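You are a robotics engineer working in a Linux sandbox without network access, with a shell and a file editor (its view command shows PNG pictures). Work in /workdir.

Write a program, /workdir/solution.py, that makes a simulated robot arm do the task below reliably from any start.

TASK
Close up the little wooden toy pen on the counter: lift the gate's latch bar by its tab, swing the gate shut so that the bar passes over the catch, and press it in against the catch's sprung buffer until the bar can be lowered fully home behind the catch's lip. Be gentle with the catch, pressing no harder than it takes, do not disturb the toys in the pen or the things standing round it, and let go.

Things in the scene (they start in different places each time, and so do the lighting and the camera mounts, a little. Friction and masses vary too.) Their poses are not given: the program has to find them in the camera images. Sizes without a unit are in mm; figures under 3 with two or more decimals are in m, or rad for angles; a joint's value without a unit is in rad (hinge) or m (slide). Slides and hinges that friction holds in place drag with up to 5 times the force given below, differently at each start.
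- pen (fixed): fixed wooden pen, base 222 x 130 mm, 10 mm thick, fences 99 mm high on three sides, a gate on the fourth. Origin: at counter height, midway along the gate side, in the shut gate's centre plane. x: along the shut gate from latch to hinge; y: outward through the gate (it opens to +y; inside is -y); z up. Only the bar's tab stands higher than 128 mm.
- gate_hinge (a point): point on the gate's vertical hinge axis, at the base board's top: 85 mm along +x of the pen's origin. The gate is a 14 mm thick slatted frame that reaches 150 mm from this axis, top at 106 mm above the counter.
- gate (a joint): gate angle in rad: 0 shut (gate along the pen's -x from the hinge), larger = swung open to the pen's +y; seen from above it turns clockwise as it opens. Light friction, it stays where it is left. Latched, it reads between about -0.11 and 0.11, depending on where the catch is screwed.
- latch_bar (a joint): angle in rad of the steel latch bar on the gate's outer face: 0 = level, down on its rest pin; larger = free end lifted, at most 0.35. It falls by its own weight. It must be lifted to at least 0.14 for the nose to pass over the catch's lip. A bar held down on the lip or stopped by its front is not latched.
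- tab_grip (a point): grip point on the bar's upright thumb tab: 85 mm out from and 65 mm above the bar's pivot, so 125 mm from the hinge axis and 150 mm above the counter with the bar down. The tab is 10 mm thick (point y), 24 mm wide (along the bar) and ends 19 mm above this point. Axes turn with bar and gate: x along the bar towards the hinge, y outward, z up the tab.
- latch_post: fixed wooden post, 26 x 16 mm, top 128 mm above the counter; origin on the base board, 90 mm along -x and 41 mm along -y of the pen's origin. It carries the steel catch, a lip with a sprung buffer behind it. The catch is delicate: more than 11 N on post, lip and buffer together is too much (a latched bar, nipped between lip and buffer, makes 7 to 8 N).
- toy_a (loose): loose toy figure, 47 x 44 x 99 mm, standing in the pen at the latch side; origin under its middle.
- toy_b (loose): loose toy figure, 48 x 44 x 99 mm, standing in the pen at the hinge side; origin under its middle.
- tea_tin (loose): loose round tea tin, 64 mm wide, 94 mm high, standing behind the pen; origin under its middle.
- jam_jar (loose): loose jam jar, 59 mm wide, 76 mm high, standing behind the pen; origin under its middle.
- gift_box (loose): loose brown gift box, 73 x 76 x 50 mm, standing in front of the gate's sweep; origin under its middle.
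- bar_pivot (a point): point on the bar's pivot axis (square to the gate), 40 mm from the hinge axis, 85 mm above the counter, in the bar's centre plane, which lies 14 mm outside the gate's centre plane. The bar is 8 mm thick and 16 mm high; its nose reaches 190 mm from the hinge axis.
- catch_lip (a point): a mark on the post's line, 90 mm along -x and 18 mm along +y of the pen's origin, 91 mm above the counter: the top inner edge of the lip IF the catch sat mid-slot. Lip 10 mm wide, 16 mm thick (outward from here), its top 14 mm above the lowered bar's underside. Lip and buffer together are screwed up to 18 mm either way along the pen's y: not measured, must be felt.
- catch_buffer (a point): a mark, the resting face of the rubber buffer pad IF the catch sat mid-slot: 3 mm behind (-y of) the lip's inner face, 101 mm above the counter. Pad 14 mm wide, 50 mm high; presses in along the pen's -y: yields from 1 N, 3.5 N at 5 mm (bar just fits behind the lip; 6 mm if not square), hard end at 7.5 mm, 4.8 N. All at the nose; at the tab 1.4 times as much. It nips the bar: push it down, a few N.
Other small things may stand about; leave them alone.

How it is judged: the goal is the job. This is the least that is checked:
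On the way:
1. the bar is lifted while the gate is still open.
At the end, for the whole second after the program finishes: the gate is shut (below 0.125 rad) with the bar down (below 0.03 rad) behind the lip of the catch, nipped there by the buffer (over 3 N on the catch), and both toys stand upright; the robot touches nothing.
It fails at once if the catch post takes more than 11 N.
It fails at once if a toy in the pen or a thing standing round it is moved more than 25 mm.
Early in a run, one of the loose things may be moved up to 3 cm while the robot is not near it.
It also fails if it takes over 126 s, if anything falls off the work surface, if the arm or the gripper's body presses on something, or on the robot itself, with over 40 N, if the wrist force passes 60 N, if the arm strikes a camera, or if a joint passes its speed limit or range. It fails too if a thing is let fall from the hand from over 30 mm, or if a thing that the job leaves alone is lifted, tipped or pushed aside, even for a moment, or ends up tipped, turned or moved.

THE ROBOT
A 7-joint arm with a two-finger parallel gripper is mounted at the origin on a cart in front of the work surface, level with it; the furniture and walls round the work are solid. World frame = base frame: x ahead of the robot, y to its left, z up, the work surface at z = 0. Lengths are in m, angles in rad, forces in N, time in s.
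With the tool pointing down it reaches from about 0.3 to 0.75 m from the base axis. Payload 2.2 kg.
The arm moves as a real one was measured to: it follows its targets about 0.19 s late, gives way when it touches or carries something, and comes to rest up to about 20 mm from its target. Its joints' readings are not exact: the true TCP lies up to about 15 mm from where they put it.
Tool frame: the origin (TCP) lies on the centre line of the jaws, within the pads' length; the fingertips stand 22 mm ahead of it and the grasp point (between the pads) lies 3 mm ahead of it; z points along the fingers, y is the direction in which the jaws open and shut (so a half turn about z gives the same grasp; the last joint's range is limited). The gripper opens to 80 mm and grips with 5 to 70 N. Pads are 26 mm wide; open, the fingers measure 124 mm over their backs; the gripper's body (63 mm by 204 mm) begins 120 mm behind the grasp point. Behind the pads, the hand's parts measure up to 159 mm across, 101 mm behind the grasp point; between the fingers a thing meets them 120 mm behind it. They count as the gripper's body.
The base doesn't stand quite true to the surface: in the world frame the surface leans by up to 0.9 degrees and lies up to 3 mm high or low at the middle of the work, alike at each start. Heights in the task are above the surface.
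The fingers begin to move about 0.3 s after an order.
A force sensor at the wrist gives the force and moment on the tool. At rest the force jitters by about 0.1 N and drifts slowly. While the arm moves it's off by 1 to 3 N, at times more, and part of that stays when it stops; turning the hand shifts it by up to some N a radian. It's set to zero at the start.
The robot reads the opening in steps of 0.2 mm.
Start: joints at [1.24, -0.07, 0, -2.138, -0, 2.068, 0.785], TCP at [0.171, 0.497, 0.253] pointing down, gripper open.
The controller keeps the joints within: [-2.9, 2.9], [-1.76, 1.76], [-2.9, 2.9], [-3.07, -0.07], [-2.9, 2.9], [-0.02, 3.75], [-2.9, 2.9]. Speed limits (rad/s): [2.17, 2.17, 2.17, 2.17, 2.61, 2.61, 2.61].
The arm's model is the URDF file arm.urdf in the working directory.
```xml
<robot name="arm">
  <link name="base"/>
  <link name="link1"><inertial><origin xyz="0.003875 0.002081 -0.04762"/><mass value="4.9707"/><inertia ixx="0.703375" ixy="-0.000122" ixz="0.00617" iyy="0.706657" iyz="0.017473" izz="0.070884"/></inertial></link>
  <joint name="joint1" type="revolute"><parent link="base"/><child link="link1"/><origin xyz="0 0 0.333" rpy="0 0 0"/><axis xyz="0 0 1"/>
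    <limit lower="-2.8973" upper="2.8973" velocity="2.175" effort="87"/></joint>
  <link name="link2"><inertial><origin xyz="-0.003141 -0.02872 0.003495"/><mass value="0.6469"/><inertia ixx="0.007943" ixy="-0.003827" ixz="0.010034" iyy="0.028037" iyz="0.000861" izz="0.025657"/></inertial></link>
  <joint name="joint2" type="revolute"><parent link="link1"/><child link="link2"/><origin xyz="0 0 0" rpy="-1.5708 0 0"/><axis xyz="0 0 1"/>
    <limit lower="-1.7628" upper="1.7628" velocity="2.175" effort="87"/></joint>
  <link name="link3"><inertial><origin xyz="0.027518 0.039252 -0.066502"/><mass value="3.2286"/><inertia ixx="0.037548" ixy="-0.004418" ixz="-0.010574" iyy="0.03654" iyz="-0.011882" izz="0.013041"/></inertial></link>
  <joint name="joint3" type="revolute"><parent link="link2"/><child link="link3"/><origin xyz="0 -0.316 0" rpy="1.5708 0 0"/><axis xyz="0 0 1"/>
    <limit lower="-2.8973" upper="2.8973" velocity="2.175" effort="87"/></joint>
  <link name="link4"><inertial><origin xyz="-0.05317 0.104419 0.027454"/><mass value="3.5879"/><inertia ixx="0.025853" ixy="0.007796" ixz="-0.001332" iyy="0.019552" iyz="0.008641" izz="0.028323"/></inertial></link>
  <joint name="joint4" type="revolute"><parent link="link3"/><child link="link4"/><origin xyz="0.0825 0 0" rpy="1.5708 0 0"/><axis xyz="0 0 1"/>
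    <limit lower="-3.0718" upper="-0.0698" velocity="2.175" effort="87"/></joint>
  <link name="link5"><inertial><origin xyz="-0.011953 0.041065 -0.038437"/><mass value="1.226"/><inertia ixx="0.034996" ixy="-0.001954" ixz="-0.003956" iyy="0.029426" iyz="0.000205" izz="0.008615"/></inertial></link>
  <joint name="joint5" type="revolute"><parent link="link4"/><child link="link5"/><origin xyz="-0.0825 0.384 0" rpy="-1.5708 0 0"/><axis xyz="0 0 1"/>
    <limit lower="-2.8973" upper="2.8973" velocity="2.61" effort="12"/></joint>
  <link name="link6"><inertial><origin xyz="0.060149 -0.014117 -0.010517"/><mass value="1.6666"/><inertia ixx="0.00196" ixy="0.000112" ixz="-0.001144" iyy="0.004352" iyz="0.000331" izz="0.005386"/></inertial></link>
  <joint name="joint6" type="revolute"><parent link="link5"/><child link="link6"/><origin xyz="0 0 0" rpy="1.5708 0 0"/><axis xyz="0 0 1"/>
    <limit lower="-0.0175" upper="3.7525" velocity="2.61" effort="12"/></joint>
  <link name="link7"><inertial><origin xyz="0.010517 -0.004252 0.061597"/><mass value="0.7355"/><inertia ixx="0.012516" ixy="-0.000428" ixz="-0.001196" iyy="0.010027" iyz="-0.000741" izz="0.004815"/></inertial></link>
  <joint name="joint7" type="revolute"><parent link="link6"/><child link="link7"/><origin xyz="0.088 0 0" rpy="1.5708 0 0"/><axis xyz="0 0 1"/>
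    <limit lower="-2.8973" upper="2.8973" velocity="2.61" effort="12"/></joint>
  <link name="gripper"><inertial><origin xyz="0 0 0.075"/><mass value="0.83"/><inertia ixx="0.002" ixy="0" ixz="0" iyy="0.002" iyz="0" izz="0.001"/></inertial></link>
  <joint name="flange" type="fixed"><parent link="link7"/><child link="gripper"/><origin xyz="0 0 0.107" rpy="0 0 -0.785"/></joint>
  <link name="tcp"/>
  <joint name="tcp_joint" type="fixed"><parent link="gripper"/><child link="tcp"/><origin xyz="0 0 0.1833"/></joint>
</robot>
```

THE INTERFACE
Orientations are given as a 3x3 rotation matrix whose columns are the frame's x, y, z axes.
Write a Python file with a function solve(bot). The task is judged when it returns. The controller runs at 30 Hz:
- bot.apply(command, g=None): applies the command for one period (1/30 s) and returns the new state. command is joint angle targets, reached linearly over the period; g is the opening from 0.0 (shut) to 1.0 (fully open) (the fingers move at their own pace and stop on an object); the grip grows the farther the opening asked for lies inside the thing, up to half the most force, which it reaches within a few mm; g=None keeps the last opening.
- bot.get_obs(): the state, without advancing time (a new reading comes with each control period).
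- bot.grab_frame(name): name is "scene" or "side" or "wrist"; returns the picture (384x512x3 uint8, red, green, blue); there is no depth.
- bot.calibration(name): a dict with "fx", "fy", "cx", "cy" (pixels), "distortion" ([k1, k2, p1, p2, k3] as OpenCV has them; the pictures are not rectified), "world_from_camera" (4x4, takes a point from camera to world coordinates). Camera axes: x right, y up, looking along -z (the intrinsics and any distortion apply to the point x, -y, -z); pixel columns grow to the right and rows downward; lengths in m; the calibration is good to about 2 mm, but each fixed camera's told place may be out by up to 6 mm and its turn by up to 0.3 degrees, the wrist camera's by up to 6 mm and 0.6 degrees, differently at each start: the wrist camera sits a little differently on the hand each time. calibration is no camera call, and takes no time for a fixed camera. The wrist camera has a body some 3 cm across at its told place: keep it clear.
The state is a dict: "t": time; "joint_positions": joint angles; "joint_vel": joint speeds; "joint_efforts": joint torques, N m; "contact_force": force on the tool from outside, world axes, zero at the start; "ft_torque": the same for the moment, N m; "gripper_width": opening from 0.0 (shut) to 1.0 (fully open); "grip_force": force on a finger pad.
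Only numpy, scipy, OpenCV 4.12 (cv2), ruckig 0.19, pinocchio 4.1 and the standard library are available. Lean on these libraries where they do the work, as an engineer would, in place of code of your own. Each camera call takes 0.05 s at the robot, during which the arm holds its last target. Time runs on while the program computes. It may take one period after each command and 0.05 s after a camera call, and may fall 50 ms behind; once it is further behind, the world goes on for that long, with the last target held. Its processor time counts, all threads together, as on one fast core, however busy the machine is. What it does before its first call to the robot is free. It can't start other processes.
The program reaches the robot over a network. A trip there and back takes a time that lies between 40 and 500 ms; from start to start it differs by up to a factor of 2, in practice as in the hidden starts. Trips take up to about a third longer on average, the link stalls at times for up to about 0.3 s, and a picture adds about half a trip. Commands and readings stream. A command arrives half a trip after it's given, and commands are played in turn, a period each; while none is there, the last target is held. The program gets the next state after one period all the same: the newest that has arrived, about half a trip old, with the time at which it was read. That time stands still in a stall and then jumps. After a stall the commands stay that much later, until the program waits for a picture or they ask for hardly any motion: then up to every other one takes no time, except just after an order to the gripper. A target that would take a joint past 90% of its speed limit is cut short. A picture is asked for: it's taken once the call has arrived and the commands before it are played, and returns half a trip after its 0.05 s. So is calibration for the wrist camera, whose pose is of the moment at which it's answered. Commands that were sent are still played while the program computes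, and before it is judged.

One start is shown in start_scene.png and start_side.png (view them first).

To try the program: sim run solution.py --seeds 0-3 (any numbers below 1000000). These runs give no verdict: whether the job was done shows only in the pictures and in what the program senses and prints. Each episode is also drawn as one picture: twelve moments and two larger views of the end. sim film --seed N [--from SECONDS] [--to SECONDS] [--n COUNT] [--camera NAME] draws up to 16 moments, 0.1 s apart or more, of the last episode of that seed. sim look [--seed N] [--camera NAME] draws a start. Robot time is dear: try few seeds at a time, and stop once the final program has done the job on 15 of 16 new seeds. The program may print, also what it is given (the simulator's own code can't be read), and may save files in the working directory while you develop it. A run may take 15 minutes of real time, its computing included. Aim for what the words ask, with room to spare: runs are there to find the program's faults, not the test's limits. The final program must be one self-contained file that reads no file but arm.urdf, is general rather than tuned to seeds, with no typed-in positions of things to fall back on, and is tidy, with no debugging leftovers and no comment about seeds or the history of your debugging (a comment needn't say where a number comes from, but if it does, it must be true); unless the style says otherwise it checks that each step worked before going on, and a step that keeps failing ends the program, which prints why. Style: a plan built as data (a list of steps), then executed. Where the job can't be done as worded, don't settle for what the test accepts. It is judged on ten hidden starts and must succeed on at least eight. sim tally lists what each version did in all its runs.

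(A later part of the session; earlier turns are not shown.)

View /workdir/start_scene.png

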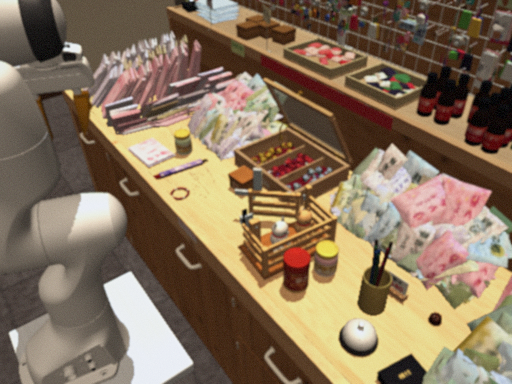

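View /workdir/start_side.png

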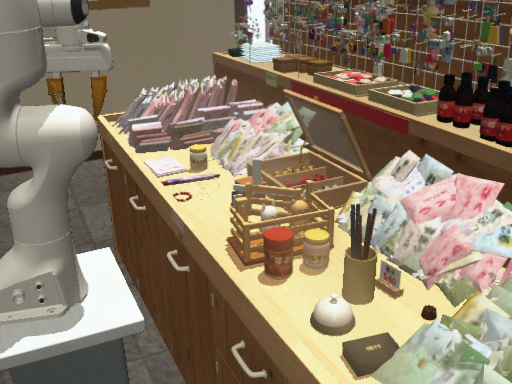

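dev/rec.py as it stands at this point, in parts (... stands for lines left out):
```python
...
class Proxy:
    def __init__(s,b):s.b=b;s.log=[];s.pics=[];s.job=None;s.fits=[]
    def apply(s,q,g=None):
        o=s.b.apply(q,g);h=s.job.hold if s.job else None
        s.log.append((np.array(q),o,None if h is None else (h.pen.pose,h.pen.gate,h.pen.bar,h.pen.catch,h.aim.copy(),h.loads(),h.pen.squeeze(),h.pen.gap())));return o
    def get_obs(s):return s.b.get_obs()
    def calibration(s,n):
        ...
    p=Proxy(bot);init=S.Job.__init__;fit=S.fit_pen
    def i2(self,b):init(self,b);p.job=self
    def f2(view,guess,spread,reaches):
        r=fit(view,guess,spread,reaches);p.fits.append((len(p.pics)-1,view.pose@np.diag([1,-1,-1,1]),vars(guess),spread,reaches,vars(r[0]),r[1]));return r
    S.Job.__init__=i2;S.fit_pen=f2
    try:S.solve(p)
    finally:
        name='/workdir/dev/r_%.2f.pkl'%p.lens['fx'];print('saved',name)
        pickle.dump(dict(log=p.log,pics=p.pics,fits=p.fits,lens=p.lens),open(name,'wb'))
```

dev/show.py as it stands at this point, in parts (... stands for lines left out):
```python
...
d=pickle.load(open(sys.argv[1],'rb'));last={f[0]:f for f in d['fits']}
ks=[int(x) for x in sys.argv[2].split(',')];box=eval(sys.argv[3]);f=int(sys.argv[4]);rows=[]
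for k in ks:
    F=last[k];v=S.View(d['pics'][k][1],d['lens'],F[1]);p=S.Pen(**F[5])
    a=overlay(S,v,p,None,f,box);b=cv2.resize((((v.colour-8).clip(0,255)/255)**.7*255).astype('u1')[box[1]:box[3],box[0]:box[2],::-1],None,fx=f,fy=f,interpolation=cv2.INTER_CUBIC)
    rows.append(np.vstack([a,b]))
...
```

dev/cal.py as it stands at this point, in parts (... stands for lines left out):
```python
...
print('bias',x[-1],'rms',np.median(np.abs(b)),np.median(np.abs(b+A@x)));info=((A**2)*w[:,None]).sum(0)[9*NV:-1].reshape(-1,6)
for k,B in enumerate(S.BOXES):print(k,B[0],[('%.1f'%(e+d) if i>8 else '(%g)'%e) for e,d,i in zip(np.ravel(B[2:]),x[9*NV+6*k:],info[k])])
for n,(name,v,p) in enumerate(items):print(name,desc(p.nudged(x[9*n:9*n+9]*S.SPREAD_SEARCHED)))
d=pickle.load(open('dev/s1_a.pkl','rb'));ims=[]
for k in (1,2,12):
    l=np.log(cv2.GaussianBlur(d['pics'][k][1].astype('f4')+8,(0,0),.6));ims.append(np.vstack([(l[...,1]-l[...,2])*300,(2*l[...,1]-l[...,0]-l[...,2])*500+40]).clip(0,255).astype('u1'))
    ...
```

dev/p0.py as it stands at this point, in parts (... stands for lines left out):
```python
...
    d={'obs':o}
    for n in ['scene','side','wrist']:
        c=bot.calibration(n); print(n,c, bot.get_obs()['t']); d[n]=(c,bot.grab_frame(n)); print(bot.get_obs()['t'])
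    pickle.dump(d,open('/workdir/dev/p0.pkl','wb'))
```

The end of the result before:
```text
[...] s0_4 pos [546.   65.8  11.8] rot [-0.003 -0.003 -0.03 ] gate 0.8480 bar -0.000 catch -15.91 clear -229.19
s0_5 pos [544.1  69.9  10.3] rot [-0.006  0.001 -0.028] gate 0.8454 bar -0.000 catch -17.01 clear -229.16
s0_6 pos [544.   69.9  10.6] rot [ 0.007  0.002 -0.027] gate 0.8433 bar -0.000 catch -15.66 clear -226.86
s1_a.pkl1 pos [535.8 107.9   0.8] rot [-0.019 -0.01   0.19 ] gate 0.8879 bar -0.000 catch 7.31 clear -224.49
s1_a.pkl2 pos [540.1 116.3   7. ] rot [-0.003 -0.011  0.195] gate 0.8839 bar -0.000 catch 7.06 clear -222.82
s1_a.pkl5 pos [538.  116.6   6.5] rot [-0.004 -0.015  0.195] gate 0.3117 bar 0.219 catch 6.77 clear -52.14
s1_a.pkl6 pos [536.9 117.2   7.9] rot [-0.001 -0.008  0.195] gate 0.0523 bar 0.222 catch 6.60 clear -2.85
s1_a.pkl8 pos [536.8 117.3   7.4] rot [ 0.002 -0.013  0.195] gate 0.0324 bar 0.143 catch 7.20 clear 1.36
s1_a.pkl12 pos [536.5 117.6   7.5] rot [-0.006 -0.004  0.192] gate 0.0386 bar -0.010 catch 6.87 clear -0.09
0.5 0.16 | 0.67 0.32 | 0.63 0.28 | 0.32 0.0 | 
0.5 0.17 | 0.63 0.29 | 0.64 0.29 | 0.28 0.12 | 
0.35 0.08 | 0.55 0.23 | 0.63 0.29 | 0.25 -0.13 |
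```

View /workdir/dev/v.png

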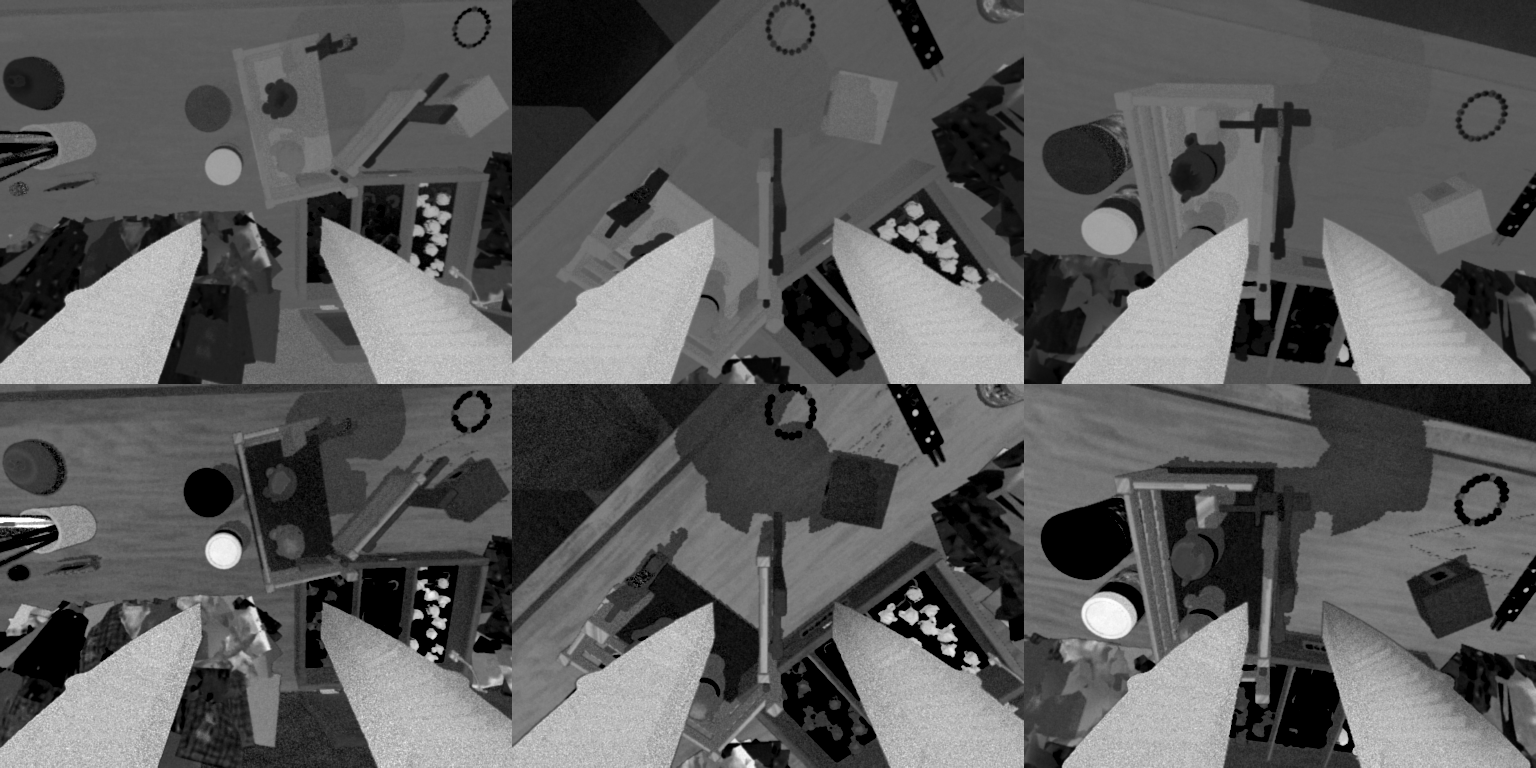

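```bash
cd /workdir; python - <<'E'
s=open('solution.py').read()
def sub(a,b,new):
    global s
    i=s.index(a);j=s.index(b,i) if b else len(s);s=s[:i]+new+s[j:]
sub('RAILS = [','@dataclass(frozen=True)\nclass Pen','''RAILS = [(30, 42), (58, 70), (87, 99)]
BOXES = [
    ("pen", BOARD, (-111, 111), (-122, 8), (0, 10)),
    ("pen", WOOD, (-110, -98), (-119, -107), (10, 103)),                    # back corner posts
    ("pen", WOOD, (98, 110), (-119, -107), (10, 103)),
    ("pen", WOOD, (-103, -77), (-49, -33), (10, 128)),                      # latch post
    ("pen", WOOD, (91, 105), (-7, 7), (10, 128)),                           # hinge post
    *[("pen", WOOD, (-107.5, -101), (-107, -7), z) for z in RAILS],
    *[("pen", WOOD, (101, 107.5), (-107, -7), z) for z in RAILS],
    *[("pen", WOOD, (-98, 98), (-116.5, -110), z) for z in RAILS],
    ("catch", STEEL, (-95, -85), (18, 34), (73, 91)),                       # lip
    ("catch", STEEL, (-97, -83), (-10, 34), (69, 73)),                      # floor
    ("catch", STEEL, (-101, -79), (-12.7, -9.2), (69, 126)),                # back plate
    ("catch", STEEL, (-93, -87), (-48, 6), (98, 104)),                      # buffer rod
    ("buffer", RUBBER, (-97, -83), (11, 15), (76, 126)),
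    ("gate", WOOD, (-150, -138), (-7, 7), (16, 106)),
    ("gate", WOOD, (-20, -8), (-7, 7), (16, 106)),
    *[("gate", WOOD, (-138, -20), (-5, 5), z) for z in [(20, 32), (44, 56), (68, 80), (90, 102)]],
    ("bar", STEEL, (-150, 10), (-4, 4), (-8, 8)),
    ("bar", STEEL, (-96.5, -73.5), (-5, 5), (8, 84)),                       # tab
]


''')
sub('class View:','    def project(','''def finger_outline(opening, side):
    """Corners of one finger in the tool frame; the first is the tip's corner nearest the camera."""
    corners = np.array([(13, 0, 22), (-13, 0, 22), (14, 24, -25), (16, 40, -65), (16, 46, -100), (-14, 0, -100)]) * MM
    return (corners + (0, opening / 2, 0)) * (1, side, 1)


class View:
    """An undistorted wrist picture with the camera's pose, and its tint image without the fingers."""

    def __init__(self, picture, lens, tool, mount, opening):
        self.K = np.array([[lens["fx"], 0, lens["cx"]], [0, lens["fy"], lens["cy"]], [0, 0, 1]])
        self.pose = tool @ mount @ np.diag([1, -1, -1, 1])
        self.colour = cv2.undistort(picture.astype(np.float32), self.K, np.asarray(lens["distortion"], float)) + 8
        red, green, blue = np.log(cv2.GaussianBlur(self.colour, (0, 0), 0.6)).transpose(2, 0, 1)
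        self.yellowness = green - blue
        self.fingers = [self.project(carry(tool, finger_outline(opening, side))) for side in (-1, 1)]
        hidden = np.zeros(red.shape, np.uint8)
        for finger in self.fingers:
            cv2.fillConvexPoly(hidden, cv2.convexHull(finger.round().astype(np.int32)), 1)
        tint = np.where(cv2.dilate(hidden, np.ones((7, 7))), np.float32("nan"), red - blue)
        counter = (tint > 0.2) & (tint < 0.75) & (red > np.log(100))
        require(counter.any(), "the counter is not in the wrist camera's view")
        self.tint = tint - np.median(tint[counter])

''')
sub('def camera_shift','def search_pen','''def camera_shift(view, opening):
    """Error in the camera's told place, from where the open fingertips show (view in the tool frame)."""
    _, labels = cv2.connectedComponents((view.yellowness > 0.36).astype(np.uint8), connectivity=4)
    seen = []
    for finger, other in zip(view.fingers, view.fingers[::-1]):
        u, v = finger[0].round().astype(int)
        inward = int(np.sign(other[0, 0] - u))
        label = labels[v + 50, u - 35 * inward]
        rows, columns = np.nonzero(labels[v - 20:v + 30, u - 20:u + 20] == label)
        require(label > 0 and len(rows) > 50, "a fingertip does not show in the wrist picture")
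        inner_face = inward * (inward * columns[rows < rows.min() + 20]).max()
        seen.append((u - 20 + inner_face, v - 20 + rows.min()))
    tips = np.array([finger_outline(opening, side)[0] for side in (-1, 1)])
    fit = least_squares(lambda s: np.r_[(view.project(tips - s) - seen).ravel(), s / (4 * MM)], np.zeros(3))
    require(fit.cost < 10, "the fingertips are not where they should be in the wrist picture")
    return fit.x


def likeness(seen, tint):
    """How well each seen tint agrees with a material's, 0 to 1; hidden places count a little."""
    return np.nan_to_num(np.exp(-0.5 * ((seen - tint) / (0.2 if tint == STEEL else 0.1)) ** 2), nan=0.3)


''')
s=s.replace("patch(COUNTER, 10, (-160, -60), (11, 11), 8)","patch(COUNTER, 10, (-160, -60), (14, 14), 8)").replace("(-150, -30), (-12, 0))","(-150, -30), (-10, 2))").replace("(-188, 18), (-115, -115)","(-189, 18), (-113, -113)").replace("(-188, -188), (-110, -14)","(-189, -189), (-110, -14)")
sub('def search_catch','def outline','')
s=s.replace('''def fit_pen(view''','''def search_catch(view, pen):
    """Coarse search along the slot for the place where most of the catch's outline shows."""
    def support(candidate):
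        index, _, _, found = match_edges(view, candidate, 1)
        return found[EDGE_BODY[index] == "catch"].sum()

    return max((replace(pen, catch=shift * MM) for shift in np.arange(-21, 22, 1.5)), key=support)


def fit_pen(view''').replace("weight * misses(x), 2 * x]","weight * misses(x), 3 * x]")
sub('# ---------------------------------------------------------------- the arm',None,'''# ---------------------------------------------------------------- the arm

FULL_OPENING = 80 * MM
LAG = 0.55                                  # rough time from giving a command to reading its effect
POINTING_DOWN = frame(turn=(0, np.pi, 0))   # the tool, with its camera towards -x


class Arm:
    """Kinematics, motion and sensing. The soft arm stops short, so commands carry a learnt joint offset."""

    def __init__(self, bot):
        self.model = pin.buildModelFromUrdf("arm.urdf")
        self.data = self.model.createData()
        self.tcp = self.model.getFrameId("tcp")
        self.bot = bot
        self.states = deque([bot.get_obs()], maxlen=6)
        self.goal, self.command, self.offset = self.joints(), self.joints(), np.zeros(7)
        self.lens = bot.calibration("wrist")
        self.mount = np.linalg.inv(self.pose()) @ self.lens["world_from_camera"]
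        self.free_readings, self.sensor_bias = [], np.zeros((3, 2))
        self.hold(0.2)
        self.learn_free_reading()

    def latest(self, key):
        return self.states[-1][key]

    def average(self, key):
        return np.mean([state[key] for state in self.states], axis=0)

    def joints(self):
        return np.array(self.latest("joint_positions"))

    def opening(self):
        return self.latest("gripper_width") * FULL_OPENING

    def pose(self, q=None):
        pin.framesForwardKinematics(self.model, self.data, self.joints() if q is None else q)
        return self.data.oMf[self.tcp].homogeneous.copy()

    def inverse(self, target):
        """Joint angles for a tool pose, near the present goal and with the elbow kept upright."""
        q = self.goal.copy()
        for _ in range(60):
            T = self.pose(q)
            error = np.r_[target[:3, 3] - T[:3, 3], pin.log3(target[:3, :3] @ T[:3, :3].T), -q[2]]
            if np.abs(error).max() < 1e-6:
                break
            J = pin.computeFrameJacobian(self.model, self.data, q, self.tcp, pin.LOCAL_WORLD_ALIGNED)
            step = np.linalg.lstsq(np.vstack([J, np.eye(7)[2]]), error, rcond=1e-4)[0]
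            q += step * min(1, 0.3 / np.abs(step).max())
        within = (q > self.model.lowerPositionLimit + 0.05) & (q < self.model.upperPositionLimit - 0.05)
        require(np.abs(error).max() < 1e-4 and within.all(), f"{target[:3, 3].round(3)} is out of reach")
        return q

    def sensor(self):
        """The force sensor's frame, and its force and moment (columns) less the moment of the hand's weight."""
        pin.forwardKinematics(self.model, self.data, self.joints())
        place, hand = self.data.oMi[7].homogeneous.copy(), self.model.inertias[7]
        weight_moment = np.cross(place[:3, :3] @ hand.lever, hand.mass * self.model.gravity.linear)
        return place, np.c_[self.average("contact_force"), self.average("ft_torque") - weight_moment]

    def learn_free_reading(self):
        """With the hand at rest and free, refit the part of the sensor's reading that turns with it."""
        place, reading = self.sensor()
        self.free_readings.append((place[:3, :3], reading))
        turns, readings = (np.array(column) for column in zip(*self.free_readings))
        turns, readings = (turns - turns.mean(0)).reshape(-1, 3), (readings - readings.mean(0)).reshape(-1, 2)
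        self.sensor_bias = np.linalg.solve(turns.T @ turns + 0.003 * np.eye(3), turns.T @ readings)

    def wrench(self):
        """The force on the hand from outside, and its moment about the world's origin."""
        place, reading = self.sensor()
        free_turn, free_reading = self.free_readings[-1]
        force, moment = (reading - free_reading - (place[:3, :3] - free_turn) @ self.sensor_bias).T
        return force, moment + np.cross(place[:3, 3], force)

    def send(self, command, opening=None):
        self.command = command
        self.states.append(self.bot.apply(command, None if opening is None else opening / FULL_OPENING))

    def follow(self, target):
        """One period of a path that the caller keeps smooth."""
        self.goal = self.inverse(target)
        self.send(self.goal + self.offset)

    def hold(self, seconds, opening=None):
        for _ in range(round(seconds / PERIOD)):
            self.send(self.command, opening)

    def settle(self):
        """Wait until the commands sent have been played and the arm stands still."""
        self.bot.calibration("wrist")       # answered only after the commands before it
        self.hold(0.2)
        for _ in range(60):
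            first, last = self.states[0], self.states[-1]
            elapsed = last["t"] - first["t"]
            if elapsed > 0.1 and np.abs(last["joint_positions"] - first["joint_positions"]).max() < 0.006 * elapsed:
                return
            self.hold(PERIOD)

    def set_opening(self, opening):
        self.hold(1.2, opening)
        self.settle()

    def glide(self, speed):
        """Jerk-limited straight line in joint space to the goal."""
        request, path = ruckig.InputParameter(7), ruckig.Trajectory(7)
        request.current_position, request.target_position = self.command, self.goal + self.offset
        request.max_velocity, request.max_acceleration, request.max_jerk = ([k * speed] * 7 for k in (1, 2, 8))
        request.synchronization = ruckig.Synchronization.Phase
        ruckig.Ruckig(7).calculate(request, path)
        for t in np.arange(PERIOD, path.duration + PERIOD, PERIOD):
            self.send(np.array(path.at_time(min(t, path.duration))[0]))
            require(np.linalg.norm(self.wrench()[0]) < 25, "the hand has run into something")

    def move(self, target, speed=1.0, tolerance=np.inf):
        """Move through free space, correcting the offset until the tool rests within tolerance."""
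        self.goal = self.inverse(target)
        for _ in range(5):
            self.glide(speed)
            self.settle()
            miss = np.linalg.inv(target) @ self.pose()
            if np.linalg.norm(np.r_[miss[:3, 3], 0.1 * pin.log3(miss[:3, :3])]) < tolerance:
                self.learn_free_reading()
                return
            self.offset = np.clip(self.offset + 0.9 * (self.goal - self.joints()), -0.1, 0.1)
        raise StepFailed("the arm does not come to rest at its target")

    def look(self):
        """A wrist view; the arm must be at rest."""
        picture = self.bot.grab_frame("wrist")
        self.hold(PERIOD)
        return View(picture, self.lens, self.pose(), self.mount, self.opening())


# ---------------------------------------------------------------- the held tab

class HeldTab:
    """The hand on the tab, driven in the gate's and the bar's angles.

    inward and downward are what the hand presses with beyond the mechanism's own drag,
    as forces at the catch.
    """

    def __init__(self, arm, pen):
        self.arm, self.pen = arm, pen
        self.grip = np.linalg.inv(pen.bodies()["bar"]) @ arm.pose()
        self.target = arm.pose()
        self.ahead = self.angles()          # where the commands on their way will have put the tab
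        self.drag = np.zeros(2)
        self.inward = self.downward = 0.0
        arm.goal = arm.inverse(self.target)
        arm.offset = arm.command - arm.goal

    def angles(self):
        return np.array([self.pen.gate, self.pen.bar])

    def tool(self, angles):
        return replace(self.pen, gate=angles[0], bar=angles[1]).bodies()["bar"] @ self.grip

    def adopt(self, pen):
        """Take over a freshly seen pen."""
        grip = np.linalg.inv(pen.bodies()["bar"]) @ self.arm.pose()
        require(np.linalg.norm((grip - self.grip)[:3, 3]) < 8 * MM, "the tab has shifted in the fingers")
        self.ahead += (pen.gate - self.pen.gate, pen.bar - self.pen.bar)
        self.pen, self.grip = pen, grip

    def sense(self):
        """Update the two angles from the tool's position, and the two forces from the wrist's sensor."""
        bodies, here = self.pen.bodies(), self.tool(self.angles())[:3, 3]
        points = np.array([bodies["gate"][:3, 3], bodies["bar"][:3, 3]])
        axes = np.array([-bodies["gate"][:3, 2], bodies["bar"][:3, 1]])
        gate, bar = np.linalg.lstsq(np.cross(axes, here - points).T, self.arm.pose()[:3, 3] - here, rcond=None)[0]
        self.pen = replace(self.pen, gate=self.pen.gate + gate, bar=self.pen.bar + bar)
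        force, moment = self.arm.wrench()
        torques = (axes * (moment - np.cross(points, force))).sum(1)
        self.inward, self.downward = torques / (CATCH_RADIUS, CATCH_LEVER) - self.drag

    def tare(self):
        """Take the present forces for the mechanism's own drag; the bar must be clear of the catch."""
        self.drag += (self.inward, self.downward)
        self.inward = self.downward = 0.0

    def drive(self, rates, until, timeout):
        """Push the two angles along at rates() until a condition holds.

        The target's position may run ahead of the tab, which is how the soft arm presses.
        Its orientation stays with the tab, so that the fingers do not wring it.
        """
        for _ in range(round(timeout / PERIOD)):
            self.sense()
            if until():
                return
            require(self.arm.opening() > 5 * MM, "the tab has slipped out of the fingers")
            rate = np.array(rates())
            before, pushed = self.tool(self.ahead), self.tool(self.ahead + rate * PERIOD)
            self.ahead += (rate + 1.5 * (self.angles() + rate * LAG - self.ahead)) * PERIOD
            self.target[:3, 3] += pushed[:3, 3] - before[:3, 3]
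            self.target[:3, :3] = self.tool(self.ahead)[:3, :3] @ before[:3, :3].T @ self.target[:3, :3]
            self.arm.follow(self.target)
        raise StepFailed(f"stuck with the gate at {self.pen.gate:.3f} and the bar at {self.pen.bar:.3f} rad")

    def rest(self):
        self.arm.settle()
        self.sense()

    def lowering(self, rate, least, most):
        """Rates that lower the bar while keeping the inward force between least and most."""
        over, under = self.inward - most, least - self.inward
        return (np.clip(0.04 * over, 0, 0.04) - np.clip(0.02 * under, 0, 0.012),
                -rate * np.clip(1 - over / 0.5, 0, 1))


def approach(error, gain, top):
    return np.clip(gain * error, -top, top)


# ---------------------------------------------------------------- the steps

# How far each value of a guess may be out: shift (3), turn (3), gate, bar, catch.
SPREAD_FAR = np.array([0.01, 0.01, 0.01, 0.015, 0.015, 0.05, 0.05, 0.001, 0.003])
SPREAD_NEAR = np.array([0.003, 0.003, 0.002, 0.006, 0.006, 0.015, 0.02, 0.002, 0.0015])
SPREAD_RELEASED = np.array([0.005, 0.005, 0.005, 0.01, 0.01, 0.02, 0.02, 0.08, 0.001])


def sight(view, guess, spread, reaches, needed=("pen", "bar")):
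    pen, support = fit_pen(view, guess, spread, reaches)
    for name in needed:
        require(support[name] > 0.35, f"the {name} does not match the picture")
    return pen


class Job:
    """The plan's steps, and what they know between them."""

    def __init__(self, bot):
        self.arm = Arm(bot)
        self.pen = None
        self.tab = None

    def status(self):
        pen = self.tab.pen if self.tab else self.pen
        if pen is None:
            return ""
        line = f"gate {pen.gate:.3f} rad, bar {pen.bar:.3f} rad"
        if pen.squeeze() > -5 * MM:
            line += f", {pen.gap() / MM:.1f} mm behind the lip"
        if self.tab:
            line += f", pressing {self.tab.inward:.1f} N in and {self.tab.downward:.1f} N down"
        return line

    def over_tab(self, height):
        return self.pen.bodies()["bar"] @ frame(TAB_GRIP + (0, 0, 3 * MM + height)) @ POINTING_DOWN

    def look_at_catch(self):
        self.tab.rest()
        self.tab.adopt(sight(self.arm.look(), self.tab.pen, SPREAD_NEAR, (4, 2, 2), ("bar", "catch")))

    def measure_camera(self):
        arm = self.arm
        view = View(arm.bot.grab_frame("wrist"), arm.lens, np.eye(4), arm.mount, arm.opening())
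        arm.mount = frame(camera_shift(view, arm.opening())) @ arm.mount

    def find_pen(self, lookouts, tilt):
        for lookout in lookouts:
            self.arm.move(frame(lookout, (0, tilt, 0)) @ POINTING_DOWN)
            try:
                view = self.arm.look()
                pen = sight(view, search_pen(view, lookout, 0.25), SPREAD_FAR, (8, 4, 2))
                self.pen = search_catch(view, pen)
                return
            except StepFailed as failure:
                print(f"no pen seen from {lookout}: {failure}")
        raise StepFailed("the pen is nowhere to be seen")

    def aim_at_tab(self, height):
        self.arm.move(self.over_tab(height), tolerance=8 * MM)
        self.pen = sight(self.arm.look(), self.pen, SPREAD_FAR, (14, 8, 4, 2))

    def take_tab(self, opening):
        arm = self.arm
        arm.hold(PERIOD, opening)
        arm.move(self.over_tab(0), speed=0.3, tolerance=4 * MM)
        self.pen = sight(arm.look(), self.pen, SPREAD_NEAR, (8, 4, 2))
        arm.move(self.over_tab(0), speed=0.3, tolerance=3 * MM)
        arm.set_opening(0)
        require(6 * MM < arm.opening() < 14 * MM and arm.latest("grip_force") > 5, "the tab is not between the fingers")
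        self.tab = HeldTab(arm, sight(arm.look(), self.pen, SPREAD_NEAR, (8, 4, 2), ("bar",)))

    def lift_bar(self, angle):
        tab = self.tab
        tab.drive(lambda: (0, 0.015 + approach(angle - tab.pen.bar, 0.8, 0.12)),
                  lambda: tab.pen.bar > angle - 0.035, timeout=8)
        tab.rest()
        require(abs(tab.pen.bar - angle) < 0.06, f"the bar stands at {tab.pen.bar:.2f} rad")

    def swing_gate(self, angle, bar):
        tab = self.tab
        tab.drive(lambda: (approach(angle - tab.pen.gate, 0.7, 0.18) - 0.02, approach(bar - tab.pen.bar, 0.6, 0.03)),
                  lambda: tab.pen.gate < angle + 0.05 or tab.inward > 10, timeout=15)
        tab.rest()
        require(tab.pen.gate < angle + 0.06, "something holds the gate open")
        require(tab.pen.bar > bar - 0.05, "the bar has sunk too low to pass over the lip")

    def find_catch(self):
        tab, view = self.tab, self.arm.look()
        pen = sight(view, tab.pen, 2 * SPREAD_NEAR, (10, 5, 2))
        tab.adopt(sight(view, search_catch(view, pen), SPREAD_NEAR, (3, 2), ("pen", "bar", "catch")))
        tab.tare()

    def feel_for_buffer(self, bar, force):
        tab = self.tab

        def rates():
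            room = max(-tab.pen.squeeze() - 8 * MM, 0) / CATCH_RADIUS
            return -0.016 - approach(room, 0.6, 0.07), approach(bar - tab.pen.bar, 0.4, 0.02)

        tab.drive(rates, lambda: tab.pen.squeeze() > -3 * MM or tab.inward > force, timeout=15)
        if tab.inward < 0.8:
            tab.tare()
        tab.drive(rates, lambda: tab.inward > force or tab.pen.squeeze() > 4 * MM, timeout=15)
        self.look_at_catch()
        require(tab.inward > 1, "the buffer is not felt where it is seen")
        require(tab.pen.squeeze() > -1.5 * MM, "something stops the bar short of the buffer")

    def lower_to_lip(self, angle):
        tab = self.tab
        tab.drive(lambda: tab.lowering(0.012 + approach(tab.pen.bar - angle, 0.7, 0.03), 0, 4),
                  lambda: tab.pen.bar < angle + 0.01 or tab.downward > 4.5, timeout=12)
        self.look_at_catch()
        require(tab.pen.bar < angle + 0.02, "the bar sticks on the buffer")

    def press_past_lip(self, gap, most):
        """Press until the bar is seen to be past the lip by gap, or the force reaches most."""
        tab = self.tab
        for _ in range(4):
            if tab.pen.gap() > gap or tab.inward > most:
                break
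            tab.drive(lambda: (-0.011, 0), lambda: tab.pen.gap() > gap or tab.inward > most, timeout=12)
            self.look_at_catch()
        require(tab.pen.gap() > -0.3 * MM, "the bar does not get past the lip")

    def lower_behind_lip(self, angle, most_down):
        tab = self.tab
        least, most = tab.inward - 0.4, tab.inward + 0.4
        tab.drive(lambda: tab.lowering(0.02, least, most),
                  lambda: tab.pen.bar < angle or tab.downward > most_down, timeout=20)
        require(tab.pen.bar < angle + 0.015, "the bar has come down on the lip")

    def lower_home(self, stop_force):
        """Lower until the rest pin is felt as a rise over the force that the sliding takes."""
        tab = self.tab
        limit = tab.downward + stop_force
        tab.drive(lambda: tab.lowering(0.03, 2, 4), lambda: tab.downward > limit, timeout=15)
        tab.rest()
        require(tab.pen.bar < 0.035, f"the bar stops at {tab.pen.bar:.3f} rad")

    def ease_off(self, force):
        tab = self.tab
        tab.drive(lambda: (0.02 * (tab.inward > force), 0.03 * (tab.downward > force)),
                  lambda: max(tab.inward, tab.downward) <= force, timeout=10)
        tab.rest()

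    def let_go(self, opening, height):
        arm = self.arm
        arm.set_opening(opening)
        if self.tab:
            self.pen, self.tab = self.tab.pen, None
        require(arm.opening() > opening - 5 * MM, "the fingers do not open")
        arm.move(frame((0, 0, height)) @ arm.pose(arm.goal), speed=0.3)

    def check_latched(self):
        self.pen = sight(self.arm.look(), self.pen, SPREAD_RELEASED, (8, 4, 2), ("pen", "bar", "catch"))
        require(abs(self.pen.gap()) < 1.5 * MM and self.pen.bar < 0.05, f"it shows {self.status()}")


# ---------------------------------------------------------------- the plan

@dataclass(frozen=True)
class Step:
    name: str
    action: Callable
    settings: dict = field(default_factory=dict)
    tries: int = 2
    recovery: tuple = ()    # steps to run before trying again


BAR_RAISED = 0.21           # for the swing: well over the lip, still on the buffer's pad
BAR_OVER_LIP = 0.16
OPENING = 50 * MM
LOOKOUTS = [(0.63, 0, 0.36), (0.58, 0.2, 0.36), (0.58, -0.2, 0.36)]     # across the arm's reach

AIM = Step("aim at the tab", Job.aim_at_tab, dict(height=80 * MM))
LET_GO = Step("let go", Job.let_go, dict(opening=OPENING, height=80 * MM))
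EASE_OFF = Step("ease off", Job.ease_off, dict(force=3.0))
PRESS_AGAIN = (Step("lift the bar off the lip", Job.lift_bar, dict(angle=BAR_OVER_LIP + 0.02)),
               Step("press further", Job.press_past_lip, dict(gap=1.5 * MM, most=5.5)))
PLAN = [
    Step("measure the wrist camera's place", Job.measure_camera),
    Step("find the pen", Job.find_pen, dict(lookouts=LOOKOUTS, tilt=0.2), tries=1),
    AIM,
    Step("take the tab", Job.take_tab, dict(opening=OPENING), recovery=(LET_GO, AIM)),
    Step("lift the bar", Job.lift_bar, dict(angle=BAR_RAISED)),
    Step("swing the gate up to the catch", Job.swing_gate, dict(angle=0.32, bar=BAR_RAISED)),
    Step("find the catch", Job.find_catch),
    Step("feel for the buffer", Job.feel_for_buffer, dict(bar=BAR_RAISED, force=2.0)),
    Step("lower the bar to just over the lip", Job.lower_to_lip, dict(angle=BAR_OVER_LIP)),
    Step("press the bar past the lip", Job.press_past_lip, dict(gap=0.4 * MM, most=4.9)),
    Step("lower the bar behind the lip", Job.lower_behind_lip, dict(angle=0.06, most_down=5.0),
         tries=3, recovery=PRESS_AGAIN),
    Step("lower the bar home", Job.lower_home, dict(stop_force=3.0)),
    EASE_OFF,
    LET_GO,
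    Step("confirm the latch", Job.check_latched),
]


def run(job, step):
    for attempt in range(1, step.tries + 1):
        try:
            step.action(job, **step.settings)
        except StepFailed as failure:
            if attempt == step.tries:
                raise StepFailed(f"could not {step.name}: {failure}") from None
            print(f"trying again to {step.name}: {failure}")
            for remedy in step.recovery:
                run(job, remedy)
        else:
            print(f"{job.arm.latest('t'):5.1f} s  {step.name:35} {job.status()}")
            return


def solve(bot):
    job = Job(bot)
    try:
        for step in PLAN:
            run(job, step)
        print("The gate is shut and latched.")
    except StepFailed as failure:
        print(f"Stopped: {failure}.")
        if job.tab:
            job.arm.set_opening(OPENING)
''')
s=s.replace("from dataclasses import dataclass, replace","from collections.abc import Callable\nfrom dataclasses import dataclass, field, replace").replace("from scipy.spatial.transform import Rotation\n","").replace("BUFFER_TRAVEL = 7.5 * MM\n","")
open('solution.py','w').write(s)

r=open('dev/rec.py').read()
r=r.replace("s.job.hold","s.job.tab").replace("h.aim.copy(),h.loads()","h.ahead.copy(),np.array([h.inward,h.downward])")
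r=r.replace("p.fits.append((len(p.pics)-1,view.pose@np.diag([1,-1,-1,1]),vars(guess),spread,reaches,vars(r[0]),r[1]));return r",
"""a=p.job.arm;p.fits.append((len(p.pics)-1,(a.pose(),a.mount,a.opening()),vars(guess),spread,reaches,vars(r[0]),r[1]));pen=r[0]
        print("          fit", (pen.pose[:3, 3]*1e3).round(1), S.pin.log3(pen.pose[:3, :3]).round(3), f"gate {pen.gate:.4f} bar {pen.bar:.3f} catch {pen.catch*1e3:.2f} gap {guess.gap()*1e3:.2f}->{pen.gap()*1e3:.2f}", [round(float(v), 2) for k, v in r[1].items()]);return r""")
r=r.replace("name='/workdir/dev/r_%.2f.pkl'%p.lens['fx'];print('saved',name)","name='/workdir/dev/r_%d.pkl'%(int(p.log[0][1]['joint_efforts'][1]*-1e5)%10000);h=[l[2][5] for l in p.log if l[2] is not None and l[2][6]>-.005];print('saved',name,'peak loads',np.max(h,0) if h else 0,'bias',p.job.arm.sensor_bias[:,0].round(1))")
open('dev/rec.py','w').write(r)
r=open('dev/show.py').read().replace("d['lens'],F[1])","d['lens'],*F[1])");open('dev/show.py','w').write(r)
E
cat > dev/a7.py <<'E'
import sys,pickle,time;sys.path[:0]=['dev','.']
import solution as S,numpy as np,cv2
from draw import *
from p1 import fk
d=pickle.load(open('dev/s1_a.pkl','rb'));d0=pickle.load(open('dev/p0.pkl','rb'));lens=d0['wrist'][0]
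mount=np.linalg.inv(fk(d0['obs']['joint_positions']))@lens['world_from_camera']
for im in [d0['wrist'][1]]+[cv2.imread(f.strip())[...,::-1] for f in open('dev/looks.txt')]:
    try:print((S.camera_shift(S.View(im,lens,np.eye(4),mount,.08),.08)*1e3).round(1))
    except Exception as e:print(e)
L=d['lens'];m0=np.linalg.inv(fk(d['log'][-1][1]['joint_positions']))@L['world_from_camera'];print(m0,mount)
sh=S.camera_shift(S.View(d['pics'][0][1],L,np.eye(4),m0,.08),.08);print(sh);m1=S.frame(sh)@m0
last={f[0]:f for f in d['fits']};ims=[]
for k,F in last.items():
    o=d['log'][d['pics'][k][2]][1];v=S.View(d['pics'][k][1],L,fk(o['joint_positions']),m1,o['gripper_width']*.08)
    t=time.process_time();p,q=S.fit_pen(v,S.Pen(**F[5]),S.SPREAD_FAR,(8,4,2));p=S.search_catch(v,p);p,q=S.fit_pen(v,p,S.SPREAD_NEAR,(3,2));print(k,desc(p),np.round(list(q.values()),2),time.process_time()-t)
    if k in (1,2,5,8):
        im=overlay(S,v,p,None,2);im[cv2.resize(np.isnan(v.tint).astype('u1'),None,fx=2,fy=2)>0]=cv2.resize(d['pics'][k][1][...,::-1],None,fx=2,fy=2)[cv2.resize(np.isnan(v.tint).astype('u1'),None,fx=2,fy=2)>0];ims.append(im)
cv2.imwrite('dev/v.png',np.vstack([np.hstack(ims[:2]),np.hstack(ims[2:])]))
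E
OMP_NUM_THREADS=1 python dev/a7.py
```

View /workdir/dev/v.png

```text
[ 3.3 -0.9  1.8]
[ 3.8 -0.6  0.6]
[0.7 0.2 2.2]
[-1.2  0.3 -2.2]
[-3.8 -1.3 -1.7]
[ 1.2 -1.4  3.7]
[0.2 1.9 3.3]
[2.1 1.8 1.3]
[-0.4 -2.   3.2]
[ 3.4  4.  -2.1]
[ 4.2 -1.6 -0.5]
[-0.6  0.8  1.8]
[ 0.7 -3.1  2.3]
[[-4.63373709e-04  9.60520763e-01  2.78207925e-01  8.30996835e-02]
 [ 9.99999892e-01  4.53273505e-04  1.00626344e-04 -8.87965207e-03]
 [-2.94505890e-05  2.78207941e-01 -9.60520869e-01 -1.62471327e-01]
 [ 0.00000000e+00  0.00000000e+00  0.00000000e+00  1.00000000e+00]] [[-4.97765911e-04  9.60827271e-01  2.77147447e-01  8.34193274e-02]
 [ 9.99999876e-01  4.72784202e-04  1.56962997e-04 -8.90294626e-03]
 [ 1.97833934e-05  2.77147491e-01 -9.60827387e-01 -1.63446225e-01]
 [ 0.00000000e+00  0.00000000e+00  0.00000000e+00  1.00000000e+00]]
[0.00280693 0.0043757  0.00078262]
1 pos [535.3 108.    1.1] rot [-0.02  -0.012  0.188] gate 0.8883 bar -0.000 catch 6.79 clear -225.20 [0.74 0.86 0.88] 0.24842142899999997
2 pos [540.5 116.4   7.1] rot [-0.016 -0.026  0.189] gate 0.8782 bar -0.000 catch 3.67 clear -223.46 [0.71 0.68 0.88] 0.2740599990000001
3 pos [538.8 117.1   6.6] rot [-0.009 -0.018  0.196] gate 0.8864 bar 0.002 catch 5.18 clear -225.91 [0.58 0.84 0.95] 0.268744753
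4 pos [538.9 117.5   7.1] rot [-0.003 -0.019  0.196] gate 0.8945 bar 0.002 catch 6.14 clear -228.89 [0.7  0.83 0.96] 0.22730361499999985
5 pos [537.8 116.6   7.8] rot [-0.005 -0.019  0.193] gate 0.3105 bar 0.219 catch 6.50 clear -52.17 [0.82 0.83 0.82] 0.23407037899999983
6 pos [536.9 117.2   9.6] rot [-0.002 -0.015  0.195] gate 0.0507 bar 0.221 catch 6.30 clear -2.85 [0.79 0.76 0.82] 0.2315202219999999
7 pos [536.8 116.8   7.9] rot [-0.001 -0.016  0.195] gate 0.0464 bar 0.144 catch 7.27 clear -1.10 [0.77 0.75 0.96] 0.21784802199999964
8 pos [536.8 116.8   7.7] rot [ 0.001 -0.015  0.194] gate 0.0346 bar 0.143 catch 7.42 clear 1.19 [0.75 0.84 0.99] 0.21870466199999994
9 pos [535.6 116.9   6.9] rot [0.003 0.    0.193] gate 0.0337 bar 0.048 catch 8.01 clear 1.93 [0.68 0.92 0.84] 0.22572871600000033
10 pos [535.1 118.1   6.4] rot [-0.006 -0.001  0.193] gate 0.0299 bar -0.020 catch 7.57 clear 2.17 [0.57 0.88 0.7 ] 0.24710735999999978
11 pos [535.3 117.5   5. ] rot [-0.005  0.002  0.193] gate 0.0383 bar -0.019 catch 8.29 clear 1.37 [0.57 0.85 0.75] 0.24241215300000007
12 pos [535.9 117.4   8.2] rot [-0.006 -0.     0.193] gate 0.0396 bar -0.010 catch 7.12 clear -0.02 [0.66 0.85 0.69] 0.257732732
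```

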